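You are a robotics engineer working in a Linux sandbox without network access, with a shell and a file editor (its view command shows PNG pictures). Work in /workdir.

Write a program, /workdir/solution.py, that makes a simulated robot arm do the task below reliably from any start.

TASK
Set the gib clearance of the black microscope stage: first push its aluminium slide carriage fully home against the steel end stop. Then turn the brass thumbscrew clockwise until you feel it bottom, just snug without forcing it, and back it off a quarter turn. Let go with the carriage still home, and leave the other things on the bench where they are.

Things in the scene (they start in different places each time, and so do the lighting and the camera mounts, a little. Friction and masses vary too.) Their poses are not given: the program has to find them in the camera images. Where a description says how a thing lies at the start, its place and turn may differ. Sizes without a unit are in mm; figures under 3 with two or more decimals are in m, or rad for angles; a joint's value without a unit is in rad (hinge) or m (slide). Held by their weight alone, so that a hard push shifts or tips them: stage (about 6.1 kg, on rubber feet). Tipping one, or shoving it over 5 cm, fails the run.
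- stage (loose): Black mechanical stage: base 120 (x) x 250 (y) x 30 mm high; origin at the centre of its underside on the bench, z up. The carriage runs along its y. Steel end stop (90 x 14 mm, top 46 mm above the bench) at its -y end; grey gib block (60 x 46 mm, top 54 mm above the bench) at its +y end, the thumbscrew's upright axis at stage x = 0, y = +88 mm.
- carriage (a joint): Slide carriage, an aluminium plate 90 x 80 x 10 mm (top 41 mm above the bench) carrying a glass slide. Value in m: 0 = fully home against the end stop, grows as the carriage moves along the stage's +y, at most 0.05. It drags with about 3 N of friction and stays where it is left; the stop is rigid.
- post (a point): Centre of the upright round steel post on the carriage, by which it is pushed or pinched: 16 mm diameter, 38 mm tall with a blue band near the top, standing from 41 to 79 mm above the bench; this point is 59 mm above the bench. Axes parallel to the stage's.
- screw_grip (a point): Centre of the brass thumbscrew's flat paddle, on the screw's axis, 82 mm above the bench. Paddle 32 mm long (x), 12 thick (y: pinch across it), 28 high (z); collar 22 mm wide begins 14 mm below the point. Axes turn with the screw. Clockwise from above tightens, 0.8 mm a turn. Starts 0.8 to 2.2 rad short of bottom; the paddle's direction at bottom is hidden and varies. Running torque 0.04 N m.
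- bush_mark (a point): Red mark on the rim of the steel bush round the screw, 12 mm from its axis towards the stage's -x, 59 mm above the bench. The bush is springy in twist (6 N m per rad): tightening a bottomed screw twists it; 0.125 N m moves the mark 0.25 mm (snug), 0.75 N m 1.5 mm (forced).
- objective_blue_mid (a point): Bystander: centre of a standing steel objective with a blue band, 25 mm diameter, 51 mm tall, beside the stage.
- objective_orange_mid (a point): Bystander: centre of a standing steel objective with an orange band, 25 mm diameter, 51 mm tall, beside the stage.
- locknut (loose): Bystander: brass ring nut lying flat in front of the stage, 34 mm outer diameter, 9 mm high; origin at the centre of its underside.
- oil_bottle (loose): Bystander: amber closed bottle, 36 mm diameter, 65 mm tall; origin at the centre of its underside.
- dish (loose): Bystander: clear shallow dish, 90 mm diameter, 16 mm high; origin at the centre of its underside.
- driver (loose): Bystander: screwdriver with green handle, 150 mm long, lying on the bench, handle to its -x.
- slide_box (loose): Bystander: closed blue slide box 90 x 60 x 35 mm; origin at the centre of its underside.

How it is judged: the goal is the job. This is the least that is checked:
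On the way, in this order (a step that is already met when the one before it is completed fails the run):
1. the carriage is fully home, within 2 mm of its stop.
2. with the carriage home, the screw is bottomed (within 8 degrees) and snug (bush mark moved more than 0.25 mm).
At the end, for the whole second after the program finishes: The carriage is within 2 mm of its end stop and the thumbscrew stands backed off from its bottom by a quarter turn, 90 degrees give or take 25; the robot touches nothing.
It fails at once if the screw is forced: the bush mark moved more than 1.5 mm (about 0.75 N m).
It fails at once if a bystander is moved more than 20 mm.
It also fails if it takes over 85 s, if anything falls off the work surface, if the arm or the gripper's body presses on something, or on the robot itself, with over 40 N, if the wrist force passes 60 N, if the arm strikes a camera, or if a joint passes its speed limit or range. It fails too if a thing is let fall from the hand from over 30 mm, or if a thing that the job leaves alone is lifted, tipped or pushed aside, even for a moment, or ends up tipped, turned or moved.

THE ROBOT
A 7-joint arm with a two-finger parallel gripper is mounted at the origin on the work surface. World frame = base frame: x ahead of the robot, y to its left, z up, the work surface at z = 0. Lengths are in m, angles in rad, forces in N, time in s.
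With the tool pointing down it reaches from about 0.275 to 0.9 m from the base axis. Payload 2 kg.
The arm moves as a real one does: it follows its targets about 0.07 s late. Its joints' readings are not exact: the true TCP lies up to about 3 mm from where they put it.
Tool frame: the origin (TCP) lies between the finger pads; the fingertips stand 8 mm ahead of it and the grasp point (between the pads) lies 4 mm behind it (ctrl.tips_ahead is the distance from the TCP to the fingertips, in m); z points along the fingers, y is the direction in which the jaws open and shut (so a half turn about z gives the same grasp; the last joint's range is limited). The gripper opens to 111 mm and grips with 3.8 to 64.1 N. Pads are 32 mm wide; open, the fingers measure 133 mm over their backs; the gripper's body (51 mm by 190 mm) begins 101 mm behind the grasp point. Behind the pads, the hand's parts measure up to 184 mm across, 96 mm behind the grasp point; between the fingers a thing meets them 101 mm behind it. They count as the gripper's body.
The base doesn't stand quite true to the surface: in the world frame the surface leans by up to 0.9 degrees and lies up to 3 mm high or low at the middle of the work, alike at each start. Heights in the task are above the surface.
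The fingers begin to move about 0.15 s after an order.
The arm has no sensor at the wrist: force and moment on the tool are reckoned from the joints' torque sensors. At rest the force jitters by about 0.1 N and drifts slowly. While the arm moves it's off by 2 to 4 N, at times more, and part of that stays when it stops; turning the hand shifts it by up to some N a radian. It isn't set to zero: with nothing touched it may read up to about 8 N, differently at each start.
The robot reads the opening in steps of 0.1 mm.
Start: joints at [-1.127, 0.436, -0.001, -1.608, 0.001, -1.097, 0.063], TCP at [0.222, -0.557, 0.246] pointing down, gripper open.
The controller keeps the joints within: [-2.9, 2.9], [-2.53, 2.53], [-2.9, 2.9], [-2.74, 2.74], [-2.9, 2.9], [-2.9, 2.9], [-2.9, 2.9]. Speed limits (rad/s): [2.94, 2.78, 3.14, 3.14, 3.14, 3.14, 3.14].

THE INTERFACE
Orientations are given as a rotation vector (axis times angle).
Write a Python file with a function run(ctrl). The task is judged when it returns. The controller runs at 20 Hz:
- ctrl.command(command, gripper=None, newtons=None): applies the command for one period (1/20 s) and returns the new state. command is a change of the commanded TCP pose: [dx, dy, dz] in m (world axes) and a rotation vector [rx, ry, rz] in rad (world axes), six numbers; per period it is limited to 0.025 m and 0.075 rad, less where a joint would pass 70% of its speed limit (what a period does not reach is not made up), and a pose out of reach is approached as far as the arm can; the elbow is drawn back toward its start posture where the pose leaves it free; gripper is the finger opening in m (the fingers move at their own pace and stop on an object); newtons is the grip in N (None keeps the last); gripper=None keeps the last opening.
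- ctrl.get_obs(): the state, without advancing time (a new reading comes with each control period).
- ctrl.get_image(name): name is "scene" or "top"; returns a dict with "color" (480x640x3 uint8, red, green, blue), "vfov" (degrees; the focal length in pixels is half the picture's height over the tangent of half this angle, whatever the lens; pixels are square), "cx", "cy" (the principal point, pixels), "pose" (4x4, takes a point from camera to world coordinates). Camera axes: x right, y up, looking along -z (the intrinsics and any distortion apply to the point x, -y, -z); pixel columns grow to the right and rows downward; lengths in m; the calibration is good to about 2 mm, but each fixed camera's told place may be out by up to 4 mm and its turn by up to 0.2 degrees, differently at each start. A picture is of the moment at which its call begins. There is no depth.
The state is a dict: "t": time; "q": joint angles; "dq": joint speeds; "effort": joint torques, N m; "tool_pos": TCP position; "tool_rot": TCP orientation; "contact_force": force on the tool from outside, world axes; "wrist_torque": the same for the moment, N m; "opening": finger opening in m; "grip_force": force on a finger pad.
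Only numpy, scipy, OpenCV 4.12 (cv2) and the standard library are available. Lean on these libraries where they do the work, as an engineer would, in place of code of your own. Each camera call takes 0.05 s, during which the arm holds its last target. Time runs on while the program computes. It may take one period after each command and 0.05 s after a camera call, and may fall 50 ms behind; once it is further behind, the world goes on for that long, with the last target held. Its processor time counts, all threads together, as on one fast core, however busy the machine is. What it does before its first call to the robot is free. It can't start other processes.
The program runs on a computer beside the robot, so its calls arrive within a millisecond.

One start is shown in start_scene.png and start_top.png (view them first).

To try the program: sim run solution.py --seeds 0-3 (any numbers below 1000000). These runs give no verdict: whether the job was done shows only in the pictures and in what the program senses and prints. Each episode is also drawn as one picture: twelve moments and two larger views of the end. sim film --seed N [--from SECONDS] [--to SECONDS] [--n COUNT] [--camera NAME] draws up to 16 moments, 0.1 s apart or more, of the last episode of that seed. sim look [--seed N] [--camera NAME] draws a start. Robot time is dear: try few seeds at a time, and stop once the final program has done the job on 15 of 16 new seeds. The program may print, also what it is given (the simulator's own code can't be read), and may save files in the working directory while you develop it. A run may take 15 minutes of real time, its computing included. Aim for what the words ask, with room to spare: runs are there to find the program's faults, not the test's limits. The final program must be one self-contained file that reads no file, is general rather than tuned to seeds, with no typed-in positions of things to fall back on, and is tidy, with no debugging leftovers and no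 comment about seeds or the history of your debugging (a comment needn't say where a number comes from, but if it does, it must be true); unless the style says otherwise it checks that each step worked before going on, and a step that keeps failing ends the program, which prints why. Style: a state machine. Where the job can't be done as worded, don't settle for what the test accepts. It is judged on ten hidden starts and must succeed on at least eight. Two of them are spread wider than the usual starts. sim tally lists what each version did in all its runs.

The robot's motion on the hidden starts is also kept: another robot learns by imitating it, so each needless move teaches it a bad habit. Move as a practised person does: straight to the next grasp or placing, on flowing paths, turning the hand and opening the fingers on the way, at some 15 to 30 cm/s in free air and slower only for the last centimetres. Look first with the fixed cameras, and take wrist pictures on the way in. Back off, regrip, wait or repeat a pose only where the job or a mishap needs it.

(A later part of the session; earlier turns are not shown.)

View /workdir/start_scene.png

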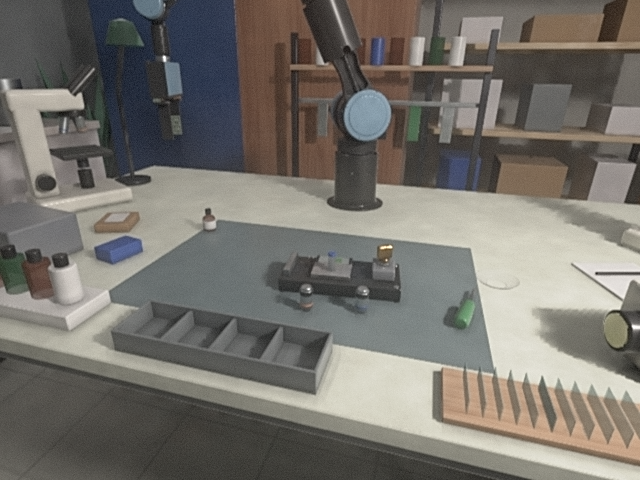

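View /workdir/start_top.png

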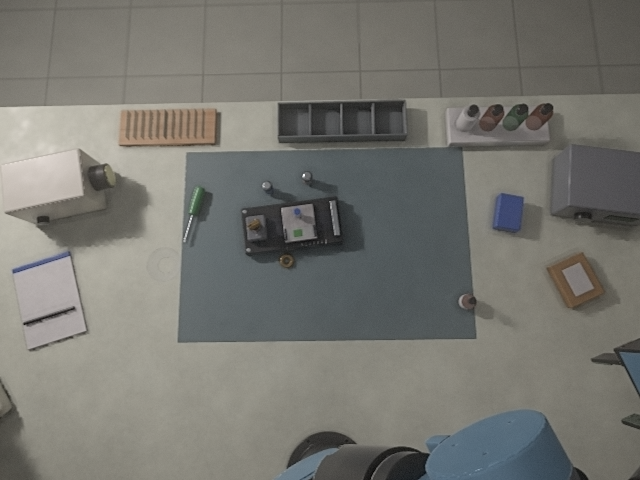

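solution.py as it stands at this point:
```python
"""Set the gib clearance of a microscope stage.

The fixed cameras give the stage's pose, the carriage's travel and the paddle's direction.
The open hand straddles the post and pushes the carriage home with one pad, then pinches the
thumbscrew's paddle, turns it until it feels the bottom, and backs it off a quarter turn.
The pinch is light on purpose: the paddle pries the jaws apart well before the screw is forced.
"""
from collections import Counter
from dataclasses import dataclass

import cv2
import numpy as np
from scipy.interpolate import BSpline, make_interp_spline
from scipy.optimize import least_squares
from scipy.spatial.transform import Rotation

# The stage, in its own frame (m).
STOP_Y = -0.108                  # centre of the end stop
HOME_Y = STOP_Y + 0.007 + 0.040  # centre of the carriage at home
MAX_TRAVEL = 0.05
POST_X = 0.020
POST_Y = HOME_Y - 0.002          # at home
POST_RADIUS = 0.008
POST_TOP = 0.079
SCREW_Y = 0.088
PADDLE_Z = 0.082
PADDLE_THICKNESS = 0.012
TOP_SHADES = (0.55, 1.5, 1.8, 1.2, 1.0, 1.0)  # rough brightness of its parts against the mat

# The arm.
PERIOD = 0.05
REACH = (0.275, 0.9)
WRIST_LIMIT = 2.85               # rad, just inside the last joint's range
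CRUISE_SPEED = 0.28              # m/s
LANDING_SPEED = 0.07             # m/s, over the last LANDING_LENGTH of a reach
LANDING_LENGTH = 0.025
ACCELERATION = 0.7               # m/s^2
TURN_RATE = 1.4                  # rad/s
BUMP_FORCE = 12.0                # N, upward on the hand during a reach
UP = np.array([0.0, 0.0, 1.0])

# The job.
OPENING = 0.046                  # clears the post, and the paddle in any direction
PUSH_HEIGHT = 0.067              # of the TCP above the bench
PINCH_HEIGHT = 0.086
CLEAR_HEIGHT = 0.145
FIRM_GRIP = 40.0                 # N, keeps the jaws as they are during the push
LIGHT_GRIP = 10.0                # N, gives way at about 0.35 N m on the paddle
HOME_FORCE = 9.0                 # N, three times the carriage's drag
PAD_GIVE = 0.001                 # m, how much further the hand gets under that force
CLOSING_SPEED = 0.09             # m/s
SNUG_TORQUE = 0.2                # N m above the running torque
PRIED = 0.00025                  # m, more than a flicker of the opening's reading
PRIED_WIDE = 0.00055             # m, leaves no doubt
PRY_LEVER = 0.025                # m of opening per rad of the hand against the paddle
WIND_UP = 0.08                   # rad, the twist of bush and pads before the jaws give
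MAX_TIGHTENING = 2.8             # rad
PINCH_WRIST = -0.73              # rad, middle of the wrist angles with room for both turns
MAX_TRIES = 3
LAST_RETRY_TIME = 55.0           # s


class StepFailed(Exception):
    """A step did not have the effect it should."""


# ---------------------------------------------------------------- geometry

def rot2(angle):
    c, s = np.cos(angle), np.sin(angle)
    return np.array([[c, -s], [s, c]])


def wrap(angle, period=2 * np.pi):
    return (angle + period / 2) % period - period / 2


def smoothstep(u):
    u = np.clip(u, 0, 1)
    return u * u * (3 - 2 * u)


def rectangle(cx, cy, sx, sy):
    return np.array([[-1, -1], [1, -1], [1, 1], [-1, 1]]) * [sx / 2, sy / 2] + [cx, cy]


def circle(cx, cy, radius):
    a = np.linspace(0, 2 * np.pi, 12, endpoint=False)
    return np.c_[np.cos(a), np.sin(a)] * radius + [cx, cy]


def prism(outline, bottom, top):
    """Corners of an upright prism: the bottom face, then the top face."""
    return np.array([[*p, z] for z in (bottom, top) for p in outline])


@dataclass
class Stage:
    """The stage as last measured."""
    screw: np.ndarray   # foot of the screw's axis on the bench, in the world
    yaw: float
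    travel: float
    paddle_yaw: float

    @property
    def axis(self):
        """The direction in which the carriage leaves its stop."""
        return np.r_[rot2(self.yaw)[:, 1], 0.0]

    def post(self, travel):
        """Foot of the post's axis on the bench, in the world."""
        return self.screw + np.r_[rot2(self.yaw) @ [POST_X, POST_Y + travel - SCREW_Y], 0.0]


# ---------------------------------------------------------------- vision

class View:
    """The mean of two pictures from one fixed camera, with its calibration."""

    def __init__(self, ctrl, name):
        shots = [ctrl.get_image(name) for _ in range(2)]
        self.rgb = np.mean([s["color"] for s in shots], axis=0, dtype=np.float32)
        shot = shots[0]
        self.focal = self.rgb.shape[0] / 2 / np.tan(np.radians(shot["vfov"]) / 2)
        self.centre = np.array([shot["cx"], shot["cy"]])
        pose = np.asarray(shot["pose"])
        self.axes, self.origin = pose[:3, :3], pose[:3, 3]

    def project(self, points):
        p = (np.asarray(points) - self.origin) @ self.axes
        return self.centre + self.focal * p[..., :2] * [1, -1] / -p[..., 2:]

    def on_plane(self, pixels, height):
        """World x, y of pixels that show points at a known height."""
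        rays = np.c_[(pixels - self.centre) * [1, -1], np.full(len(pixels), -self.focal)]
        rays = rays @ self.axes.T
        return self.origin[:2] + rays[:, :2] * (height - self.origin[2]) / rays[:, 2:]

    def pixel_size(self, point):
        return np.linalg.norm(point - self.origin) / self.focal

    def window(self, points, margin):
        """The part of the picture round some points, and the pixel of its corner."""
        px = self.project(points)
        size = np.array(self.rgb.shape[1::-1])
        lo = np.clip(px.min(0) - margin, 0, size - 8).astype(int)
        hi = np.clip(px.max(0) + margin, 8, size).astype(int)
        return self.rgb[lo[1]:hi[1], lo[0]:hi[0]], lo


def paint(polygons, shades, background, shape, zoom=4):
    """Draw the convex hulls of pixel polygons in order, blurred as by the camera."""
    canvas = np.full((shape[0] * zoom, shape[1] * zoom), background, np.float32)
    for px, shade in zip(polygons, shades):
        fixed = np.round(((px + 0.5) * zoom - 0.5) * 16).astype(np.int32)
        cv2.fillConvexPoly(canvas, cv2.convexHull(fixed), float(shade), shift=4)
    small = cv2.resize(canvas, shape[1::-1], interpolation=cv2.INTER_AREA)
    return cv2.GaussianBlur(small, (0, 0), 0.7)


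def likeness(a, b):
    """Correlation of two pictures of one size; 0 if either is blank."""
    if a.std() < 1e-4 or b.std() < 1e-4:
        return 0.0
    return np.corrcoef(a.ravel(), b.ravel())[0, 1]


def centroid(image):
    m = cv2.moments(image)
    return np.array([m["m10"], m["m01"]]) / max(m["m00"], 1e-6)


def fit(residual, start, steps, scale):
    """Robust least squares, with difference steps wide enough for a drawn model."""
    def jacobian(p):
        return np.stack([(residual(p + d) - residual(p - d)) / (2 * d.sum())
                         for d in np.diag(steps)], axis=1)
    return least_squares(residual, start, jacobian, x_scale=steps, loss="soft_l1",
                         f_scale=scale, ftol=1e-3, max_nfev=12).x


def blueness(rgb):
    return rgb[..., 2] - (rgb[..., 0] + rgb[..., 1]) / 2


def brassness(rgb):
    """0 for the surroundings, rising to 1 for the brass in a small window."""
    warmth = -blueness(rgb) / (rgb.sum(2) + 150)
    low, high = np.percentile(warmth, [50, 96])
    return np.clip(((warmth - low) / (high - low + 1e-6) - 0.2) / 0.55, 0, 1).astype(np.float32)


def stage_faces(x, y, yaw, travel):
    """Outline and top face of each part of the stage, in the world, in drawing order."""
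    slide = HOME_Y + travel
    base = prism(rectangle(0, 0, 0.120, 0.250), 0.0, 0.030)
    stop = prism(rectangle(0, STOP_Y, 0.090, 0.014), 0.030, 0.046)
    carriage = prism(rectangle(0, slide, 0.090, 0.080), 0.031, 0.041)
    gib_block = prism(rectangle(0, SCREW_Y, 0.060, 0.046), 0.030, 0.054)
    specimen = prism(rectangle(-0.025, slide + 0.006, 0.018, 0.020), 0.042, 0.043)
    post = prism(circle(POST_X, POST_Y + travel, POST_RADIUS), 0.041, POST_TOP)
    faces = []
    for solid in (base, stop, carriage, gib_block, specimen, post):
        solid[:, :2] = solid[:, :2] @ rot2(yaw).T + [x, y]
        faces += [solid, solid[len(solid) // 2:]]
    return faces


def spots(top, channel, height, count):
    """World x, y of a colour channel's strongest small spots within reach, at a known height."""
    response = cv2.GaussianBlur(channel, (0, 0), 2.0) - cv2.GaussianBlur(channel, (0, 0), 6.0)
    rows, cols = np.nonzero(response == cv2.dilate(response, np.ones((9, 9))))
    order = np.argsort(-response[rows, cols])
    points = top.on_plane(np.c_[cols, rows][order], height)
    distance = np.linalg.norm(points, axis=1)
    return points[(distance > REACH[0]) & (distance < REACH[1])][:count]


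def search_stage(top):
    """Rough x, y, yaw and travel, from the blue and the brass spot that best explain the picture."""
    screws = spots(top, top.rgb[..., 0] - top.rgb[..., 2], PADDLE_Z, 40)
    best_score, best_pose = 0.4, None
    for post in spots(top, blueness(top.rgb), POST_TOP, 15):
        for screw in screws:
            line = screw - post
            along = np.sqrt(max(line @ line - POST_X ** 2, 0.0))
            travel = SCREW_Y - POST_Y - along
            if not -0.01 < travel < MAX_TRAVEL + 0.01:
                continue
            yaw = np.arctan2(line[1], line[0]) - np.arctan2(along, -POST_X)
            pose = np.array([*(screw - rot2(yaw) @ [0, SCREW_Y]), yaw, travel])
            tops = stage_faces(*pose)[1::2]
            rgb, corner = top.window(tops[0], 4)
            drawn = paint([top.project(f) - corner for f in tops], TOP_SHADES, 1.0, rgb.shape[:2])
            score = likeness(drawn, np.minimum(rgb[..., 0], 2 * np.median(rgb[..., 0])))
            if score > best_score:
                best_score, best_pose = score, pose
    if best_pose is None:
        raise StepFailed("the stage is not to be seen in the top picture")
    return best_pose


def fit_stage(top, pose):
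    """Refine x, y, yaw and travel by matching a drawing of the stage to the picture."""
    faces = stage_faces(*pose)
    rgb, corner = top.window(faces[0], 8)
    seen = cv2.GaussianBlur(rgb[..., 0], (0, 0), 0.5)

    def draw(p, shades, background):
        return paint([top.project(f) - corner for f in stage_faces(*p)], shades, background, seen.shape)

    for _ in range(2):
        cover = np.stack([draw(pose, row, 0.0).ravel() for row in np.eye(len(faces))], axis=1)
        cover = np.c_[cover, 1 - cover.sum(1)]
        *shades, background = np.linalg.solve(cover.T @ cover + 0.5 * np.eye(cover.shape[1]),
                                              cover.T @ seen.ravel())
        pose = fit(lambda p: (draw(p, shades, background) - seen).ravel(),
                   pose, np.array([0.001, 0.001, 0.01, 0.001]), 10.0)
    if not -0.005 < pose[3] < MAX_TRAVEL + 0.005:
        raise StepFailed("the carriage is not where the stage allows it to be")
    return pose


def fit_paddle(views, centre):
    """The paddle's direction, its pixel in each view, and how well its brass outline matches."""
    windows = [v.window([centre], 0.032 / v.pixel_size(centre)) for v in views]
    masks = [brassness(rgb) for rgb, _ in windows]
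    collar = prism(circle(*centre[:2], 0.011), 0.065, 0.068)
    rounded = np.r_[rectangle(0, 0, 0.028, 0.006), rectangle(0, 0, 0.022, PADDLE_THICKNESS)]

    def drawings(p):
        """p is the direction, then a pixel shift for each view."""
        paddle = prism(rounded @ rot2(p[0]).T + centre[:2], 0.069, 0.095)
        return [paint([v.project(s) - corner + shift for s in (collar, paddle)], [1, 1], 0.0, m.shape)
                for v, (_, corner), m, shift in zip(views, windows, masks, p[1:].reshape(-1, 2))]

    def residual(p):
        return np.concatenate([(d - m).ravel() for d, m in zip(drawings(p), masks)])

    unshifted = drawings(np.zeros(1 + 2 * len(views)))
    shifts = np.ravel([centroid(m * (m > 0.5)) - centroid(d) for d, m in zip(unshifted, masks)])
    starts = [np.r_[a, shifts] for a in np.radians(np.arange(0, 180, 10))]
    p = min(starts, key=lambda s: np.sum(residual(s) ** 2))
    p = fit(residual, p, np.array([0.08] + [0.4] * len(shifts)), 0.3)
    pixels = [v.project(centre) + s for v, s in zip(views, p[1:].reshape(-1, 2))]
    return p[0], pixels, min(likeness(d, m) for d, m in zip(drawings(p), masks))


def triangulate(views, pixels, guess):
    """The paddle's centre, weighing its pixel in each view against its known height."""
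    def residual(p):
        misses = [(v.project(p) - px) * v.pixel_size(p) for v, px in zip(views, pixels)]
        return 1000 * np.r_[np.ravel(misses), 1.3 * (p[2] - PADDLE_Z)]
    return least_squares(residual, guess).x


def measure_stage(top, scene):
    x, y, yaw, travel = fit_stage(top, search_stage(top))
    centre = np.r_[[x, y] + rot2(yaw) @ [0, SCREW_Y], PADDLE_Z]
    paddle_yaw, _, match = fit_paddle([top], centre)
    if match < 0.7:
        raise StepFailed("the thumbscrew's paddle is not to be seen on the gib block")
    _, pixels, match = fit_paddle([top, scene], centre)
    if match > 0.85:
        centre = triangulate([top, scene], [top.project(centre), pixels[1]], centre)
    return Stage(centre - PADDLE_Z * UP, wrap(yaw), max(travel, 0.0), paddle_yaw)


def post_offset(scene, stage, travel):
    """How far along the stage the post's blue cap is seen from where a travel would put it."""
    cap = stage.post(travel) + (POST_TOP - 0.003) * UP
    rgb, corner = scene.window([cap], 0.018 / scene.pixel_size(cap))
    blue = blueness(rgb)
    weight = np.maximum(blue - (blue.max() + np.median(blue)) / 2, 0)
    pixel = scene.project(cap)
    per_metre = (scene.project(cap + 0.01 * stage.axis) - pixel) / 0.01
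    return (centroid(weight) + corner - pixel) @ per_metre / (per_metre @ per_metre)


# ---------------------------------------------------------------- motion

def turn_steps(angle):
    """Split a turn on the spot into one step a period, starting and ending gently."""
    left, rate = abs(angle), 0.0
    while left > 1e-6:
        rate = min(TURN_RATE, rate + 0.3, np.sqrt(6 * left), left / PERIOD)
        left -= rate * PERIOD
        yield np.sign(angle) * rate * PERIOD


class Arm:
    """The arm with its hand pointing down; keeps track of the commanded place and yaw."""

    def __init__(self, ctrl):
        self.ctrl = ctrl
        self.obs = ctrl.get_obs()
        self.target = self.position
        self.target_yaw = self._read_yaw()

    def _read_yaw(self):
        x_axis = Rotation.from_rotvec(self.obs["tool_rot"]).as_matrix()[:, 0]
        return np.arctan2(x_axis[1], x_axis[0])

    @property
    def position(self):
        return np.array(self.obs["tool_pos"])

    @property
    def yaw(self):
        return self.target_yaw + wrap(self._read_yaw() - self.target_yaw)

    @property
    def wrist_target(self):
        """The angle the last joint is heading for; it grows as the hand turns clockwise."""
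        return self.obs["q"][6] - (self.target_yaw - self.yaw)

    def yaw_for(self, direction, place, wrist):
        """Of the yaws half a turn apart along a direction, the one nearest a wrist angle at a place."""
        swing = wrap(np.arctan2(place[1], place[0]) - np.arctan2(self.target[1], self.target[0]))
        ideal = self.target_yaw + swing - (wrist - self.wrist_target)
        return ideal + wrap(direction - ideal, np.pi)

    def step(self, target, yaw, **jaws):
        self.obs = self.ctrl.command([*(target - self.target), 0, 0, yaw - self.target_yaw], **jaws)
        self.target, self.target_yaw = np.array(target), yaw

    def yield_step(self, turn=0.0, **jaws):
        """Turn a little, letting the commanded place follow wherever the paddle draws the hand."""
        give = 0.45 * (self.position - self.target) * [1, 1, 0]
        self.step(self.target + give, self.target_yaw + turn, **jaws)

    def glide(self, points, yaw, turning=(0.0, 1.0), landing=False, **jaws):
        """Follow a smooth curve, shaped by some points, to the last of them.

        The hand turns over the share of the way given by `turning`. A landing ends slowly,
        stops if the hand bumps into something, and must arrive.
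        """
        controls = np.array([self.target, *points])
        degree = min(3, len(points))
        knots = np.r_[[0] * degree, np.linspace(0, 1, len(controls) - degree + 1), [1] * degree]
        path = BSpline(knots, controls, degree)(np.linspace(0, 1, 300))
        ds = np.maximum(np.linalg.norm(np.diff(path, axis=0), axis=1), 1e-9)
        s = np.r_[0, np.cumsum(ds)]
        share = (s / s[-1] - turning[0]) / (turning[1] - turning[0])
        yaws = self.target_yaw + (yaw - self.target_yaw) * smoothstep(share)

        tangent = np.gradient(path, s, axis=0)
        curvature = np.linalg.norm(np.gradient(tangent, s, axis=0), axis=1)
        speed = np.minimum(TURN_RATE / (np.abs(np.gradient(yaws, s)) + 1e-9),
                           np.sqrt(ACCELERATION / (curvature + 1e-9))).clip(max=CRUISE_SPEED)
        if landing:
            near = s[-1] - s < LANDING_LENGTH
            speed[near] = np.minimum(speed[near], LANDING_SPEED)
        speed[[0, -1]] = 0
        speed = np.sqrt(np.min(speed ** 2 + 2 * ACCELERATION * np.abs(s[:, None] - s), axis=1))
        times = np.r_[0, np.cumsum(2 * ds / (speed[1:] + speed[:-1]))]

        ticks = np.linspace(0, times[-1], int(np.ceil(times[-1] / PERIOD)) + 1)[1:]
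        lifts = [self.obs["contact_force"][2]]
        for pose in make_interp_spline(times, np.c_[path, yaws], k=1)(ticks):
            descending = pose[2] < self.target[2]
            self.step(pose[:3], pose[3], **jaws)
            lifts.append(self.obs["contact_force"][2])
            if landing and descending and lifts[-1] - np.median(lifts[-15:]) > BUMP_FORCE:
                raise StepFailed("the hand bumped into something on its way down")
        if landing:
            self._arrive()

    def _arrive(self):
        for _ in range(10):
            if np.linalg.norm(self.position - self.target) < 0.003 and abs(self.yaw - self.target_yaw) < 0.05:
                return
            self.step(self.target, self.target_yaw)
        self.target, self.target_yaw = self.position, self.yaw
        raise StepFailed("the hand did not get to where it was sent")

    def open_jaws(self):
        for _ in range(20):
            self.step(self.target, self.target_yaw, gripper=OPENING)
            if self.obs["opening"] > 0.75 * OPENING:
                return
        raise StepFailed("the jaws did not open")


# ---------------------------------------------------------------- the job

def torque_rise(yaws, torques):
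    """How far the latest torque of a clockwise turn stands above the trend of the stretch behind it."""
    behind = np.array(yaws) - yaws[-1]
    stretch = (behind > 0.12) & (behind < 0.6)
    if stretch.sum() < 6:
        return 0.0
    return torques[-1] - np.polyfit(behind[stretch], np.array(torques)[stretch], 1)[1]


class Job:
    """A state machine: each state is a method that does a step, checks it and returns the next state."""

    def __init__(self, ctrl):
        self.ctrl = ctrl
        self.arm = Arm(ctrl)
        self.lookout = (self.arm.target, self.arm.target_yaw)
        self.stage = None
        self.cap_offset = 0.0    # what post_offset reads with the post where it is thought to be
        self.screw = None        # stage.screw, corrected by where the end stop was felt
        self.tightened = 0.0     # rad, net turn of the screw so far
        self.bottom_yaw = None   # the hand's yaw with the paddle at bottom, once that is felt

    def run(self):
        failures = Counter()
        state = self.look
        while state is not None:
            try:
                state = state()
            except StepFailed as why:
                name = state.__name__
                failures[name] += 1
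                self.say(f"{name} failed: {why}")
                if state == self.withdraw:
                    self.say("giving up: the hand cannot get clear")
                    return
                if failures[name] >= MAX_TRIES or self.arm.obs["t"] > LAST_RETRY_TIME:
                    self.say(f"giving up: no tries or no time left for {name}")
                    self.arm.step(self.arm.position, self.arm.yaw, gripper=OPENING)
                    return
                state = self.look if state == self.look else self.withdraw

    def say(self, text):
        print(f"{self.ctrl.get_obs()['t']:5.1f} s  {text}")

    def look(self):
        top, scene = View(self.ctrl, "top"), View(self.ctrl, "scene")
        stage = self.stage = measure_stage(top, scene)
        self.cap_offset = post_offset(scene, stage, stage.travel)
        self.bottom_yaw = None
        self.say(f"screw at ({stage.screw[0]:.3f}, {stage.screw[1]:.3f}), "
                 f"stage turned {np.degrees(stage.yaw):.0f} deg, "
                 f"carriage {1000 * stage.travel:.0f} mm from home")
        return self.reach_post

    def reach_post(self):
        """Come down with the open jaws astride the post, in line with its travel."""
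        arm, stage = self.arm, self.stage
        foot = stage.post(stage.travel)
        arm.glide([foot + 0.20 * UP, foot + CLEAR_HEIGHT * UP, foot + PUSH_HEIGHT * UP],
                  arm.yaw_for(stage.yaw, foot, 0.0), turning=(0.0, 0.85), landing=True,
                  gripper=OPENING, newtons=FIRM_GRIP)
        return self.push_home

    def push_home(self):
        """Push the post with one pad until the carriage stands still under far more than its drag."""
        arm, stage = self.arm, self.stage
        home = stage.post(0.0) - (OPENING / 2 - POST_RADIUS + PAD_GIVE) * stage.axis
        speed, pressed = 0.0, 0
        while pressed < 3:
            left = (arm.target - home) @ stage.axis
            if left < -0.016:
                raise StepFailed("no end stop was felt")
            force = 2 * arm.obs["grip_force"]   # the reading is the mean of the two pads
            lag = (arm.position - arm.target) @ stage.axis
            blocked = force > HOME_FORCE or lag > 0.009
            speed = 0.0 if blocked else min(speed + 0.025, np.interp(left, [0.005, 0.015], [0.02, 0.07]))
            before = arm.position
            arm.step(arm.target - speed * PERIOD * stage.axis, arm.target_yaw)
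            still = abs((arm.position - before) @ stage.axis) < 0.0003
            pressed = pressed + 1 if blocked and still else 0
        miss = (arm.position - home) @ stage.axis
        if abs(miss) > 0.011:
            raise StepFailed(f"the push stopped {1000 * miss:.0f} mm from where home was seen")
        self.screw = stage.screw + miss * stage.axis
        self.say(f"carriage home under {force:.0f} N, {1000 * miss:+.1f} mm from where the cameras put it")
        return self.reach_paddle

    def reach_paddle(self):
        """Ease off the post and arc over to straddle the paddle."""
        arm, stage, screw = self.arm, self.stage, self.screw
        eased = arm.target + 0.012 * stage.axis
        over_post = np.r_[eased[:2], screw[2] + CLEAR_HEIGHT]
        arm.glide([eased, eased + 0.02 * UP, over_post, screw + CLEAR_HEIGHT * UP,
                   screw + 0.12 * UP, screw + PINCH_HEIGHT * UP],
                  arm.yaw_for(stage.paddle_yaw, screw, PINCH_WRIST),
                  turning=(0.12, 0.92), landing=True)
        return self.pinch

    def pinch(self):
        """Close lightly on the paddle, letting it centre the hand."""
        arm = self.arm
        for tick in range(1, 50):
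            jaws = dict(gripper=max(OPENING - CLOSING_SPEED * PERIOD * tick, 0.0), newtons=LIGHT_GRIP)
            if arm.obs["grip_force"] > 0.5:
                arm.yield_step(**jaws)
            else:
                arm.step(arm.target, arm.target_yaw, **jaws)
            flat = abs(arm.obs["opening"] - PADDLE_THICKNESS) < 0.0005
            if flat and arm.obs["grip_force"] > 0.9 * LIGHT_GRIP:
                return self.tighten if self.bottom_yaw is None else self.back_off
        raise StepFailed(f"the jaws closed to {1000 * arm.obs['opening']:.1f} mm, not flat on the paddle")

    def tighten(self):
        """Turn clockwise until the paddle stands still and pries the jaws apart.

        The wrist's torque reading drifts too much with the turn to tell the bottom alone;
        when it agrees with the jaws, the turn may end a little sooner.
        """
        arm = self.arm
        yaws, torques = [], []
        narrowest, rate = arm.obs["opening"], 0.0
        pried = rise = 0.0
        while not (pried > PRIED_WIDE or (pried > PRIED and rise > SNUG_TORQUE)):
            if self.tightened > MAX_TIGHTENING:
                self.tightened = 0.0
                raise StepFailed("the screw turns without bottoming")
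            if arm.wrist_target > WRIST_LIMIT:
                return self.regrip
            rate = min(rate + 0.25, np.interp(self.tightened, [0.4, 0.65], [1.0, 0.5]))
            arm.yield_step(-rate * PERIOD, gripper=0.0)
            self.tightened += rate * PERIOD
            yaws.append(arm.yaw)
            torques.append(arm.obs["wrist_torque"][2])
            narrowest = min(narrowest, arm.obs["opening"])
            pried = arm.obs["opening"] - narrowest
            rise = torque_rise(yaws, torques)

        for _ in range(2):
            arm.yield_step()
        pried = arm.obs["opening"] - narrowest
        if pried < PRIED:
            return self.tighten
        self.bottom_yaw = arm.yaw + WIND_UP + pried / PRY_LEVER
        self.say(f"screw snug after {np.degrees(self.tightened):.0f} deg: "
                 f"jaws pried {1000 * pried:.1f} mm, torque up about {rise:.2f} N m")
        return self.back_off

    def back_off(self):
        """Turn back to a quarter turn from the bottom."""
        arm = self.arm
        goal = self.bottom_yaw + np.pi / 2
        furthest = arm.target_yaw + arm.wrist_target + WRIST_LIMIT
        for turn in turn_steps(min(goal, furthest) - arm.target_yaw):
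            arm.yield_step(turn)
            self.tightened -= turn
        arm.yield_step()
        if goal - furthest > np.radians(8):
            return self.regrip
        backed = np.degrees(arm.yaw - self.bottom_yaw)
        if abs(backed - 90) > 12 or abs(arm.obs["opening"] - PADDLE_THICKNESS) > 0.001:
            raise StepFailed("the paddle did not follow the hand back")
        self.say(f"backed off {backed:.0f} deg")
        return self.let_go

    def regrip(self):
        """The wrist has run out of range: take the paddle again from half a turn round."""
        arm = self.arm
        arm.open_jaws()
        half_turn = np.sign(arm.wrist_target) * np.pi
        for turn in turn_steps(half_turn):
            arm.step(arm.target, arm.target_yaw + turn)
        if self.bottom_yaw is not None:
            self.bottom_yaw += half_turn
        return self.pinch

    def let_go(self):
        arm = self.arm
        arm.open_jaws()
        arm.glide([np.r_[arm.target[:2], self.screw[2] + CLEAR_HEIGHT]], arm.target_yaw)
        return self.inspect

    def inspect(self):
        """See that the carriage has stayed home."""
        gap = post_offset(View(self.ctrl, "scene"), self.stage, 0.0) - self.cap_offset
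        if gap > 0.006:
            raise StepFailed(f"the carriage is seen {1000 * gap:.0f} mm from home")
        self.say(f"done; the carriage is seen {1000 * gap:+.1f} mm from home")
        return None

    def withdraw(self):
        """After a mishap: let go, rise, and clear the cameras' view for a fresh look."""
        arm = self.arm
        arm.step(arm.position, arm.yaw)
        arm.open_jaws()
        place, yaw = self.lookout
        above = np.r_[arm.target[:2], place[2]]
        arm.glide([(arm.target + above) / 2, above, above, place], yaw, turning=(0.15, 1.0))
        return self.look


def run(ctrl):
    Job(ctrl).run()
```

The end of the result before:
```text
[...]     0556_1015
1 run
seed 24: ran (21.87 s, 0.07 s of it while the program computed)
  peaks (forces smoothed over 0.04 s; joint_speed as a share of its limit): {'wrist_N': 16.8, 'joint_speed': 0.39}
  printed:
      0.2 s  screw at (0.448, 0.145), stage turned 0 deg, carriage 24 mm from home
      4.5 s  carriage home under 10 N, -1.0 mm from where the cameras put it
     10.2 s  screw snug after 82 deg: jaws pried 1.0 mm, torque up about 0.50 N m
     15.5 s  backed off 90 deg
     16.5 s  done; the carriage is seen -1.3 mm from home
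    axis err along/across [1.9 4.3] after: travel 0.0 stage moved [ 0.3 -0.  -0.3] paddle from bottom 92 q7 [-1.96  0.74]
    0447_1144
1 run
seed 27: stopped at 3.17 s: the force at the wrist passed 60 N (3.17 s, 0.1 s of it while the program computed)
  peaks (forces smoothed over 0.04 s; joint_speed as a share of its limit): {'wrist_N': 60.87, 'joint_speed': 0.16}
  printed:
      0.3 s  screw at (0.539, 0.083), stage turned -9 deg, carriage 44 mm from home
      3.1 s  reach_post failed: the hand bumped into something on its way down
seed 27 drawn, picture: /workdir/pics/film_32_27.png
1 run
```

```bash
cd /workdir; python3 - <<'E'
s=open('solution.py').read()
def rep(a,b):
    global s
    assert s.count(a)==1,a
    s=s.replace(a,b)
rep("LANDING_SPEED = 0.07 ","LANDING_SPEED = 0.05 ")
rep("LANDING_LENGTH = 0.025","LANDING_LENGTH = 0.027")
rep("BUMP_FORCE = 12.0 ","BUMP_FORCE = 8.0  ")
rep("""BUMP_FORCE:
""","""BUMP_FORCE:
                for _ in range(3):
                    self.step(self.position + 0.012 * UP, self.target_yaw)
""")
rep("        stops if the hand bumps","        recoils if the hand bumps")
open('solution.py','w').write(s)
E
(cat solution.py dev_tail.py; echo "PINCH_WRIST=1.4; WRIST_LIMIT=2.0") > devA.py
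(cat solution.py dev_tail.py; tail -5 devC.py) > devC2.py
sim run devA.py --seeds 26 | grep -v drawn; sim run devC2.py --seeds 27
```

```text
seed 26: ran (22.07 s, 0.12 s of it while the program computed)
  peaks (forces smoothed over 0.04 s; joint_speed as a share of its limit): {'wrist_N': 14.8, 'joint_speed': 0.49}
  printed:
      0.3 s  screw at (0.557, 0.015), stage turned 11 deg, carriage 18 mm from home
      4.5 s  carriage home under 11 N, +0.4 mm from where the cameras put it
     14.0 s  screw snug after 107 deg: jaws pried 1.1 mm, torque up about 0.28 N m
     15.5 s  backed off 90 deg
     16.5 s  done; the carriage is seen +1.2 mm from home
    axis err along/across [3.4 8.9] after: travel 0.7 stage moved [-0.1  0.3 -0.1] paddle from bottom 84 q7 [-2.02  2.03]
    0556_1015
1 run
seed 27: ran (26.07 s, 0.23 s of it while the program computed)
  peaks (forces smoothed over 0.04 s; joint_speed as a share of its limit): {'wrist_N': 41.75, 'joint_speed': 0.37}
  printed:
      0.3 s  screw at (0.539, 0.083), stage turned -9 deg, carriage 44 mm from home
      3.4 s  reach_post failed: the hand bumped into something on its way down
      7.1 s  screw at (0.534, 0.056), stage turned -9 deg, carriage 43 mm from home
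     11.7 s  carriage home under 14 N, +2.0 mm from where the cameras put it
     18.4 s  screw snug after 129 deg: jaws pried 1.0 mm, torque up about 0.38 N m
     19.9 s  backed off 89 deg
     20.9 s  done; the carriage is seen -0.5 mm from home
    axis err along/across [ 1.7 -1.1] after: travel 0.6 stage moved [-0.1 -0.5 -0.1] paddle from bottom 87 q7 [-0.33  1.6 ]
    0534_1055
seed 27 drawn, picture: /workdir/pics/film_34_27.png
1 run
```

```bash
cd /workdir; cat > st.py <<'E'
import pickle,glob,copy
from solution import *
np.set_printoptions(precision=1,suppress=True,linewidth=200)
class F:
    def __init__(s,l): s.l=list(l)
    def get_image(s,n): return s.l.pop(0)
D=[]
for f in glob.glob('data/c*.pkl'):
    d=pickle.load(open(f,'rb'))['ims']; D.append(d['top'][:2]+d['scene'][:2])
for f in glob.glob('old/im_*.pk'): D.append([i for _,i in pickle.load(open(f,'rb'))['ims'][:4]])
rng=np.random.default_rng(0); E=[]
for d in D:
    c=F(d); V=[View(c,''),View(c,'')]; s0=measure_stage(*V)
    for k in range(5):
        W=copy.deepcopy(V)
        for v in W: v.rgb=np.clip(v.rgb*rng.uniform(.5,1.6)*rng.uniform(.88,1.12,3)+rng.normal(0,2,v.rgb.shape),0,255).astype(np.float32)
        a=rng.uniform(-1,1); Rz=Rotation.from_rotvec([0,0,a]).as_matrix()
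        for v in W: v.axes=Rz@v.axes; v.origin=Rz@(v.origin-s0.screw*[1,1,0])+s0.screw*[1,1,0]
        try: s=measure_stage(*W)
        except StepFailed as e: print('fail',e); continue
        E.append([*(s.screw-s0.screw)*1e3,np.degrees(wrap(s.yaw-a-s0.yaw)),(s.travel-s0.travel)*1e3,np.degrees(wrap(s.paddle_yaw-a-s0.paddle_yaw,np.pi))])
print(len(E),np.abs(E).max(0),np.std(E,0))
L=pickle.load(open('logs/0556_1015.pkl','rb'))
for a,l in list(zip(L,L[1:]))[:150:3]: print(l['tag'],l['tool_pos']*1e3,'v %.0f'%(np.linalg.norm(l['tool_pos']-a['tool_pos'])*2000),'yaw %.2f g %.1f'%(l['yaw'],l['grip_force']))
E
OMP_NUM_THREADS=1 python3 st.py
```

```text
130 [0.7 0.5 0.7 0.2 1.2 7.3] [0.2 0.2 0.2 0.1 0.3 2.3]
reach_post [ 223.1 -556.8  246.6] v 1 yaw -1.19 g 0.0
reach_post [ 229.3 -549.   245.4] v 10 yaw -1.19 g 0.0
reach_post [ 246.2 -528.   242.9] v 22 yaw -1.17 g 0.0
reach_post [ 273.4 -496.8  240. ] v 29 yaw -1.11 g 0.0
reach_post [ 301.2 -464.6  236.7] v 28 yaw -1.02 g 0.0
reach_post [ 327.7 -433.1  232.5] v 28 yaw -0.91 g 0.0
reach_post [ 354.3 -401.7  228.1] v 28 yaw -0.77 g 0.0
reach_post [ 380.9 -370.2  223.3] v 28 yaw -0.63 g 0.0
reach_post [ 407.4 -338.9  218. ] v 28 yaw -0.47 g 0.0
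reach_post [ 434.1 -307.7  213.3] v 28 yaw -0.32 g 0.0
reach_post [ 460.5 -276.5  206.7] v 28 yaw -0.18 g 0.0
reach_post [ 485.8 -245.   198.3] v 28 yaw -0.05 g 0.0
reach_post [ 512.  -214.3  189.3] v 28 yaw 0.06 g 0.0
reach_post [ 537.9 -183.9  178.2] v 28 yaw 0.14 g 0.0
reach_post [ 563.3 -154.   163.4] v 28 yaw 0.18 g 0.0
reach_post [ 586.4 -126.3  141.8] v 27 yaw 0.20 g 0.0
reach_post [ 598.3 -110.5  114.4] v 20 yaw 0.20 g 0.0
reach_post [ 600.7 -109.8   94.3] v 10 yaw 0.19 g 0.0
reach_post [ 601.  -112.7   87.4] v 3 yaw 0.19 g 0.0
reach_post [ 601.8 -112.5   81.1] v 5 yaw 0.19 g 0.0
reach_post [ 601.9 -111.8   72.6] v 6 yaw 0.19 g 0.0
push_home [ 601.1 -111.3   65.3] v 4 yaw 0.19 g 0.0
push_home [ 602.4 -115.6   65.2] v 6 yaw 0.19 g 0.0
push_home [ 605.3 -127.5   66.3] v 8 yaw 0.19 g 3.1
push_home [ 607.  -136.7   65.9] v 6 yaw 0.19 g 1.7
push_home [ 607.8 -141.4   65.8] v 2 yaw 0.19 g 1.6
push_home [ 608.3 -144.1   65.8] v 2 yaw 0.19 g 1.6
push_home [ 608.4 -144.3   65.6] v 0 yaw 0.19 g 5.3
reach_paddle [ 608.4 -144.3   65.7] v 0 yaw 0.19 g 4.7
reach_paddle [ 606.9 -142.9   66. ] v 3 yaw 0.19 g 0.0
reach_paddle [ 603.3 -135.2   77.3] v 13 yaw 0.19 g 0.0
reach_paddle [ 604.8 -134.   107.1] v 21 yaw 0.17 g 0.0
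reach_paddle [ 602.5 -125.7  129.3] v 15 yaw 0.08 g 0.0
reach_paddle [ 594.6 -100.6  139.9] v 22 yaw -0.10 g 0.0
reach_paddle [584.9 -70.6 143.6] v 20 yaw -0.30 g 0.0
reach_paddle [576.3 -43.9 143.4] v 19 yaw -0.51 g 0.0
reach_paddle [566.8 -14.8 140.5] v 22 yaw -0.71 g 0.0
reach_paddle [560.   10.2 132.7] v 15 yaw -0.81 g 0.0
reach_paddle [557.6  16.3 117.2] v 11 yaw -0.86 g 0.0
reach_paddle [556.6  14.7 106.1] v 6 yaw -0.87 g 0.0
reach_paddle [557.1  14.7  99.1] v 5 yaw -0.87 g 0.0
reach_paddle [556.9  15.2  91.4] v 5 yaw -0.87 g 0.0
pinch [556.4  15.6  84.5] v 4 yaw -0.87 g 0.0
pinch [556.3  15.6  83.7] v 0 yaw -0.87 g 0.0
pinch [556.6  15.7  84.3] v 0 yaw -0.87 g 0.0
pinch [559.1  17.4  84.7] v 4 yaw -0.87 g 4.7
tighten [561.2  19.3  84.9] v 0 yaw -0.87 g 9.9
tighten [561.6  19.6  84.8] v 0 yaw -0.93 g 10.0
tighten [562.1  19.9  84.8] v 0 yaw -1.08 g 10.0
tighten [562.5  20.2  84.7] v 0 yaw -1.23 g 10.0
```

```bash
cd /workdir; for c in $(grep -oE '^[A-Z_]+ =' solution.py | tr -d ' ='); do [ $(grep -cw $c solution.py) -lt 2 ] && echo unused $c; done; sed -n 14,62p solution.py; sim run solution.py --seeds 1000-1007
```

```text
from scipy.optimize import least_squares
from scipy.spatial.transform import Rotation

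# The stage, in its own frame (m).
STOP_Y = -0.108                  # centre of the end stop
HOME_Y = STOP_Y + 0.007 + 0.040  # centre of the carriage at home
MAX_TRAVEL = 0.05
POST_X = 0.020
POST_Y = HOME_Y - 0.002          # at home
POST_RADIUS = 0.008
POST_TOP = 0.079
SCREW_Y = 0.088
PADDLE_Z = 0.082
PADDLE_THICKNESS = 0.012
TOP_SHADES = (0.55, 1.5, 1.8, 1.2, 1.0, 1.0)  # rough brightness of its parts against the mat

# The arm.
PERIOD = 0.05
REACH = (0.275, 0.9)
WRIST_LIMIT = 2.85               # rad, just inside the last joint's range
CRUISE_SPEED = 0.28              # m/s
LANDING_SPEED = 0.05             # m/s, over the last LANDING_LENGTH of a reach
LANDING_LENGTH = 0.027
ACCELERATION = 0.7               # m/s^2
TURN_RATE = 1.4                  # rad/s
BUMP_FORCE = 8.0                 # N, upward on the hand during a reach
UP = np.array([0.0, 0.0, 1.0])

# The job.
OPENING = 0.046                  # clears the post, and the paddle in any direction
PUSH_HEIGHT = 0.067              # of the TCP above the bench
PINCH_HEIGHT = 0.086
CLEAR_HEIGHT = 0.145
FIRM_GRIP = 40.0                 # N, keeps the jaws as they are during the push
LIGHT_GRIP = 10.0                # N, gives way at about 0.35 N m on the paddle
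HOME_FORCE = 9.0                 # N, three times the carriage's drag
PAD_GIVE = 0.001                 # m, how much further the hand gets under that force
CLOSING_SPEED = 0.09             # m/s
SNUG_TORQUE = 0.2                # N m above the running torque
PRIED = 0.00025                  # m, more than a flicker of the opening's reading
PRIED_WIDE = 0.00055             # m, leaves no doubt
PRY_LEVER = 0.025                # m of opening per rad of the hand against the paddle
WIND_UP = 0.08                   # rad, the twist of bush and pads before the jaws give
MAX_TIGHTENING = 2.8             # rad
PINCH_WRIST = -0.73              # rad, middle of the wrist angles with room for both turns
MAX_TRIES = 3
LAST_RETRY_TIME = 55.0           # s


seed 1000: ran (15.42 s, 0.07 s of it while the program computed)
  peaks (forces smoothed over 0.04 s; joint_speed as a share of its limit): {'wrist_N': 15.85, 'joint_speed': 0.39}
  printed:
      0.3 s  screw at (0.599, 0.258), stage turned -2 deg, carriage 24 mm from home
      5.1 s  carriage home under 12 N, +4.4 mm from where the cameras put it
     11.6 s  screw snug after 114 deg: jaws pried 1.1 mm, torque up about 0.34 N m
     13.1 s  backed off 90 deg
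     14.1 s  done; the carriage is seen +0.2 mm from home
seed 1001: ran (13.78 s, 0.08 s of it while the program computed)
  peaks (forces smoothed over 0.04 s; joint_speed as a share of its limit): {'wrist_N': 14.05, 'joint_speed': 0.38}
  printed:
      0.3 s  screw at (0.583, -0.105), stage turned 18 deg, carriage 28 mm from home
      4.5 s  carriage home under 13 N, +1.5 mm from where the cameras put it
      9.9 s  screw snug after 92 deg: jaws pried 1.1 mm, torque up about 0.30 N m
     11.5 s  backed off 90 deg
     12.5 s  done; the carriage is seen +0.4 mm from home
seed 1002: ran (14.42 s, 0.12 s of it while the program computed)
  peaks (forces smoothed over 0.04 s; joint_speed as a share of its limit): {'wrist_N': 12.4, 'joint_speed': 0.38}
  printed:
      0.3 s  screw at (0.513, 0.067), stage turned -5 deg, carriage 23 mm from home
      4.4 s  carriage home under 11 N, +2.7 mm from where the cameras put it
     10.6 s  screw snug after 106 deg: jaws pried 0.9 mm, torque up about 0.28 N m
     12.1 s  backed off 89 deg
     13.1 s  done; the carriage is seen -0.1 mm from home
seed 1003: ran (16.16 s, 0.11 s of it while the program computed)
  peaks (forces smoothed over 0.04 s; joint_speed as a share of its limit): {'wrist_N': 12.18, 'joint_speed': 0.38}
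  printed:
      0.3 s  screw at (0.561, 0.063), stage turned 8 deg, carriage 27 mm from home
      4.8 s  carriage home under 11 N, +0.1 mm from where the cameras put it
     12.4 s  screw snug after 130 deg: jaws pried 1.0 mm, torque up about 0.20 N m
     13.9 s  backed off 89 deg
     14.9 s  done; the carriage is seen +0.0 mm from home
seed 1004: ran (13.6 s)
  peaks (forces smoothed over 0.04 s; joint_speed as a share of its limit): {'wrist_N': 13.61, 'joint_speed': 0.38}
  printed:
      0.2 s  screw at (0.574, -0.102), stage turned -6 deg, carriage 43 mm from home
      4.2 s  carriage home under 11 N, +5.9 mm from where the cameras put it
      9.8 s  screw snug after 83 deg: jaws pried 1.1 mm, torque up about 0.36 N m
     11.3 s  backed off 90 deg
     12.3 s  done; the carriage is seen +0.2 mm from home
seed 1005: ran (14.91 s, 0.06 s of it while the program computed)
  peaks (forces smoothed over 0.04 s; joint_speed as a share of its limit): {'wrist_N': 15.98, 'joint_speed': 0.38}
  printed:
      0.3 s  screw at (0.559, 0.264), stage turned 7 deg, carriage 33 mm from home
      5.2 s  carriage home under 11 N, +6.1 mm from where the cameras put it
     11.1 s  screw snug after 100 deg: jaws pried 1.3 mm, torque up about 0.22 N m
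     12.6 s  backed off 90 deg
     13.6 s  done; the carriage is seen -0.8 mm from home
seed 1006: ran (13.37 s, 0.07 s of it while the program computed)
  peaks (forces smoothed over 0.04 s; joint_speed as a share of its limit): {'wrist_N': 15.79, 'joint_speed': 0.38}
  printed:
      0.3 s  screw at (0.486, 0.021), stage turned -13 deg, carriage 36 mm from home
      4.4 s  carriage home under 11 N, +2.1 mm from where the cameras put it
      9.5 s  screw snug after 77 deg: jaws pried 1.1 mm, torque up about 0.44 N m
     11.1 s  backed off 90 deg
     12.1 s  done; the carriage is seen +0.4 mm from home
seed 1007: ran (14.28 s, 0.08 s of it while the program computed)
  peaks (forces smoothed over 0.04 s; joint_speed as a share of its limit): {'wrist_N': 16.2, 'joint_speed': 0.37}
  printed:
      0.3 s  screw at (0.509, 0.060), stage turned -15 deg, carriage 21 mm from home
      4.4 s  carriage home under 14 N, +4.1 mm from where the cameras put it
     10.5 s  screw snug after 112 deg: jaws pried 0.7 mm, torque up about 0.25 N m
     12.0 s  backed off 89 deg
     13.0 s  done; the carriage is seen -0.4 mm from home
seed 1000 drawn, picture: /workdir/pics/film_42_1000.png
seed 1001 drawn, picture: /workdir/pics/film_42_1001.png
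seed 1002 drawn, picture: /workdir/pics/film_42_1002.png
seed 1003 drawn, picture: /workdir/pics/film_42_1003.png
seed 1004 drawn, picture: /workdir/pics/film_42_1004.png
seed 1005 drawn, picture: /workdir/pics/film_42_1005.png
seed 1006 drawn, picture: /workdir/pics/film_42_1006.png
seed 1007 drawn, picture: /workdir/pics/film_42_1007.png
8 run
```

```bash
cd /workdir; sim run solution.py --seeds 1008-1015 | grep -v drawn; ls pics | grep 101; sim tally | tail -30
```

View /workdir/pics/film_42_1005.png

```text
seed 1008: ran (14.46 s, 0.16 s of it while the program computed)
  peaks (forces smoothed over 0.04 s; joint_speed as a share of its limit): {'wrist_N': 13.55, 'joint_speed': 0.39}
  printed:
      0.4 s  screw at (0.415, 0.267), stage turned 26 deg, carriage 28 mm from home
      5.2 s  carriage home under 13 N, +2.9 mm from where the cameras put it
     10.7 s  screw snug after 71 deg: jaws pried 0.7 mm, torque up about 0.24 N m
     12.2 s  backed off 89 deg
     13.2 s  done; the carriage is seen -0.8 mm from home
seed 1009: ran (15.69 s, 0.09 s of it while the program computed)
  peaks (forces smoothed over 0.04 s; joint_speed as a share of its limit): {'wrist_N': 17.47, 'joint_speed': 0.38}
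  printed:
      0.3 s  screw at (0.541, 0.157), stage turned -11 deg, carriage 16 mm from home
      4.6 s  carriage home under 12 N, +3.4 mm from where the cameras put it
     11.8 s  screw snug after 133 deg: jaws pried 1.1 mm, torque up about 0.43 N m
     13.4 s  backed off 90 deg
     14.4 s  done; the carriage is seen +0.8 mm from home
seed 1010: ran (15.02 s, 0.17 s of it while the program computed)
  peaks (forces smoothed over 0.04 s; joint_speed as a share of its limit): {'wrist_N': 13.22, 'joint_speed': 0.38}
  printed:
      0.4 s  screw at (0.496, 0.032), stage turned 25 deg, carriage 28 mm from home
      4.8 s  carriage home under 12 N, +0.8 mm from where the cameras put it
     11.2 s  screw snug after 110 deg: jaws pried 0.7 mm, torque up about 0.31 N m
     12.7 s  backed off 89 deg
     13.7 s  done; the carriage is seen -0.3 mm from home
seed 1011: ran (14.66 s, 0.11 s of it while the program computed)
  peaks (forces smoothed over 0.04 s; joint_speed as a share of its limit): {'wrist_N': 16.29, 'joint_speed': 0.39}
  printed:
      0.3 s  screw at (0.569, 0.155), stage turned -21 deg, carriage 29 mm from home
      5.0 s  carriage home under 13 N, +1.9 mm from where the cameras put it
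     10.9 s  screw snug after 70 deg: jaws pried 0.7 mm, torque up about 0.51 N m
     12.4 s  backed off 89 deg
     13.4 s  done; the carriage is seen +0.3 mm from home
seed 1012: ran (15.64 s, 0.09 s of it while the program computed)
  peaks (forces smoothed over 0.04 s; joint_speed as a share of its limit): {'wrist_N': 10.25, 'joint_speed': 0.38}
  printed:
      0.3 s  screw at (0.542, 0.254), stage turned 19 deg, carriage 28 mm from home
      5.1 s  carriage home under 10 N, +5.1 mm from where the cameras put it
     11.8 s  screw snug after 114 deg: jaws pried 0.9 mm, torque up about 0.31 N m
     13.3 s  backed off 89 deg
     14.3 s  done; the carriage is seen -0.1 mm from home
seed 1013: ran (13.47 s, 0.07 s of it while the program computed)
  peaks (forces smoothed over 0.04 s; joint_speed as a share of its limit): {'wrist_N': 13.85, 'joint_speed': 0.38}
  printed:
      0.3 s  screw at (0.501, 0.061), stage turned -3 deg, carriage 22 mm from home
      4.3 s  carriage home under 10 N, +3.9 mm from where the cameras put it
      9.7 s  screw snug after 77 deg: jaws pried 1.0 mm, torque up about 0.40 N m
     11.2 s  backed off 89 deg
     12.2 s  done; the carriage is seen -0.7 mm from home
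seed 1014: ran (15.07 s, 0.07 s of it while the program computed)
  peaks (forces smoothed over 0.04 s; joint_speed as a share of its limit): {'wrist_N': 13.15, 'joint_speed': 0.38}
  printed:
      0.3 s  screw at (0.550, 0.093), stage turned 26 deg, carriage 29 mm from home
      5.0 s  carriage home under 12 N, -0.0 mm from where the cameras put it
     11.2 s  screw snug after 114 deg: jaws pried 1.2 mm, torque up about 0.29 N m
     12.8 s  backed off 90 deg
     13.8 s  done; the carriage is seen -0.8 mm from home
seed 1015: ran (13.55 s, 0.15 s of it while the program computed)
  peaks (forces smoothed over 0.04 s; joint_speed as a share of its limit): {'wrist_N': 15.48, 'joint_speed': 0.39}
  printed:
      0.3 s  screw at (0.609, -0.003), stage turned -21 deg, carriage 47 mm from home
      4.8 s  carriage home under 12 N, +2.9 mm from where the cameras put it
      9.7 s  screw snug after 76 deg: jaws pried 1.1 mm, torque up about 0.46 N m
     11.2 s  backed off 90 deg
     12.2 s  done; the carriage is seen -0.8 mm from home
8 run
film_50_1010.png
film_50_1011.png
film_50_1012.png
film_50_1013.png
film_50_1014.png
film_50_1015.png
version 1, cap.py: 2 runs, on seeds 0-1; peak wrist force 0 N, highest fall 0 mm, largest shift of a thing to be left alone 0 mm
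version 2, cap.py: 10 runs, on seeds 2-11; peak wrist force 0 N, highest fall 0 mm, largest shift of a thing to be left alone 0 mm
version 3, exp.py: 1 runs, on seeds 0; peak wrist force 14 N, highest fall 0 mm, largest shift of a thing to be left alone 0 mm
version 4, dev.py: 4 runs, on seeds 1-4; peak wrist force 19 N, highest fall 0 mm, largest shift of a thing to be left alone 0 mm
version 5, dev.py: 6 runs, on seeds 20-25; peak wrist force 19 N, highest fall 0 mm, largest shift of a thing to be left alone 0 mm
version 6, dev.py: 6 runs, on seeds 22-23,26-29; peak wrist force 17 N, highest fall 0 mm, largest shift of a thing to be left alone 0 mm
version 7, devA.py: 1 runs, on seeds 26; peak wrist force 14 N, highest fall 0 mm, largest shift of a thing to be left alone 0 mm
version 8, devB.py: 1 runs, on seeds 24; peak wrist force 17 N, highest fall 0 mm, largest shift of a thing to be left alone 0 mm
version 9, devC.py: 1 runs, on seeds 27; peak wrist force 61 N, highest fall 0 mm, largest shift of a thing to be left alone 0 mm
version 10, devA.py: 1 runs, on seeds 26; peak wrist force 15 N, highest fall 0 mm, largest shift of a thing to be left alone 0 mm
version 11, devC2.py: 1 runs, on seeds 27; peak wrist force 42 N, highest fall 0 mm, largest shift of a thing to be left alone 0 mm
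version 12, solution.py as it stands: 16 runs, on seeds 1000-1015; peak wrist force 18 N, highest fall 0 mm, largest shift of a thing to be left alone 0 mm
```

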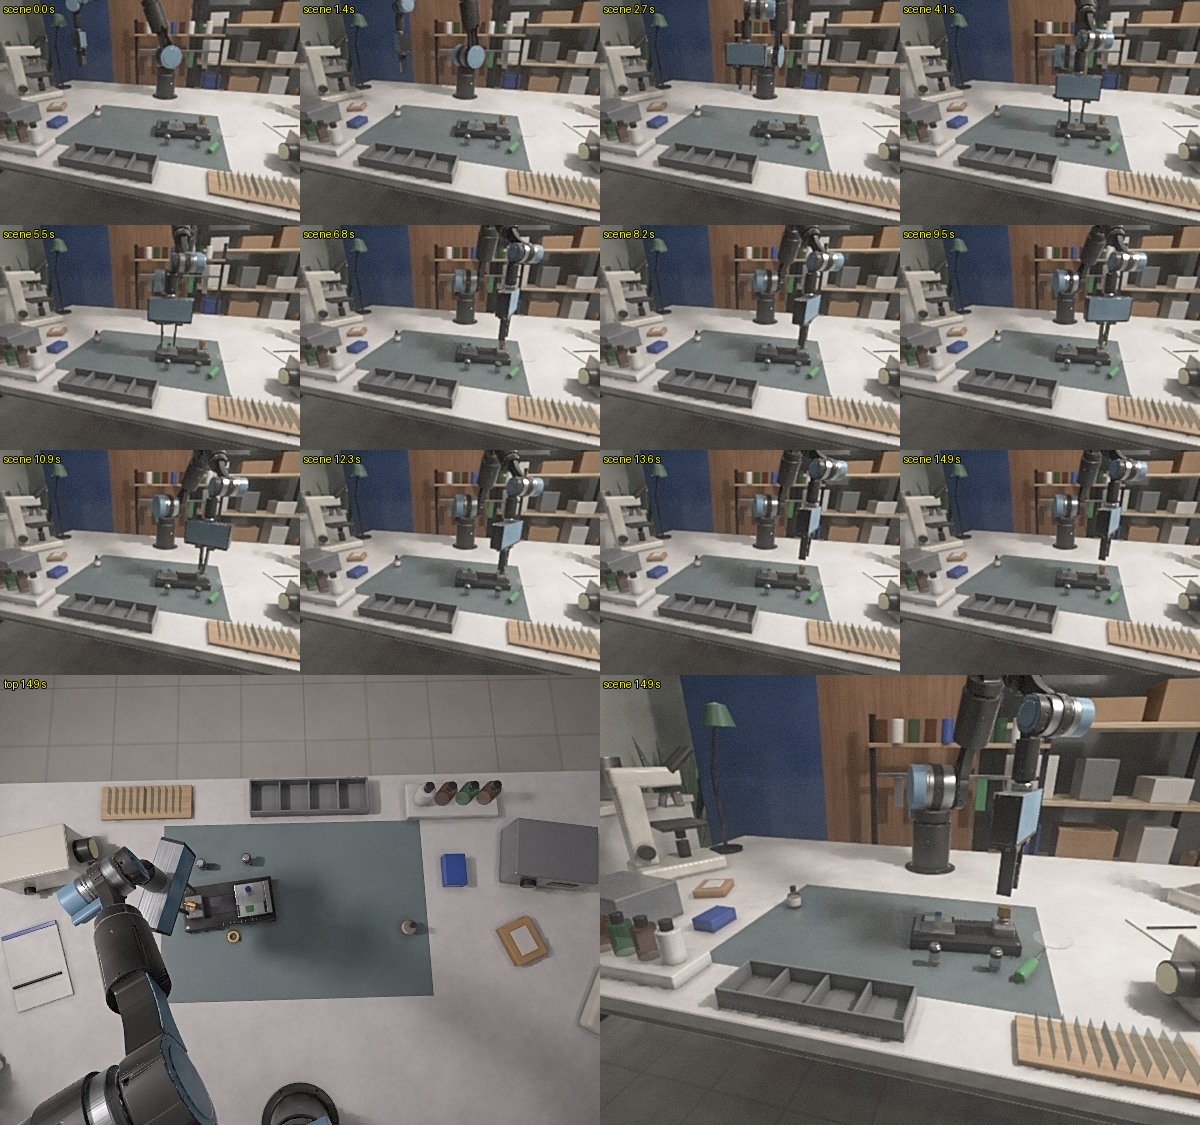

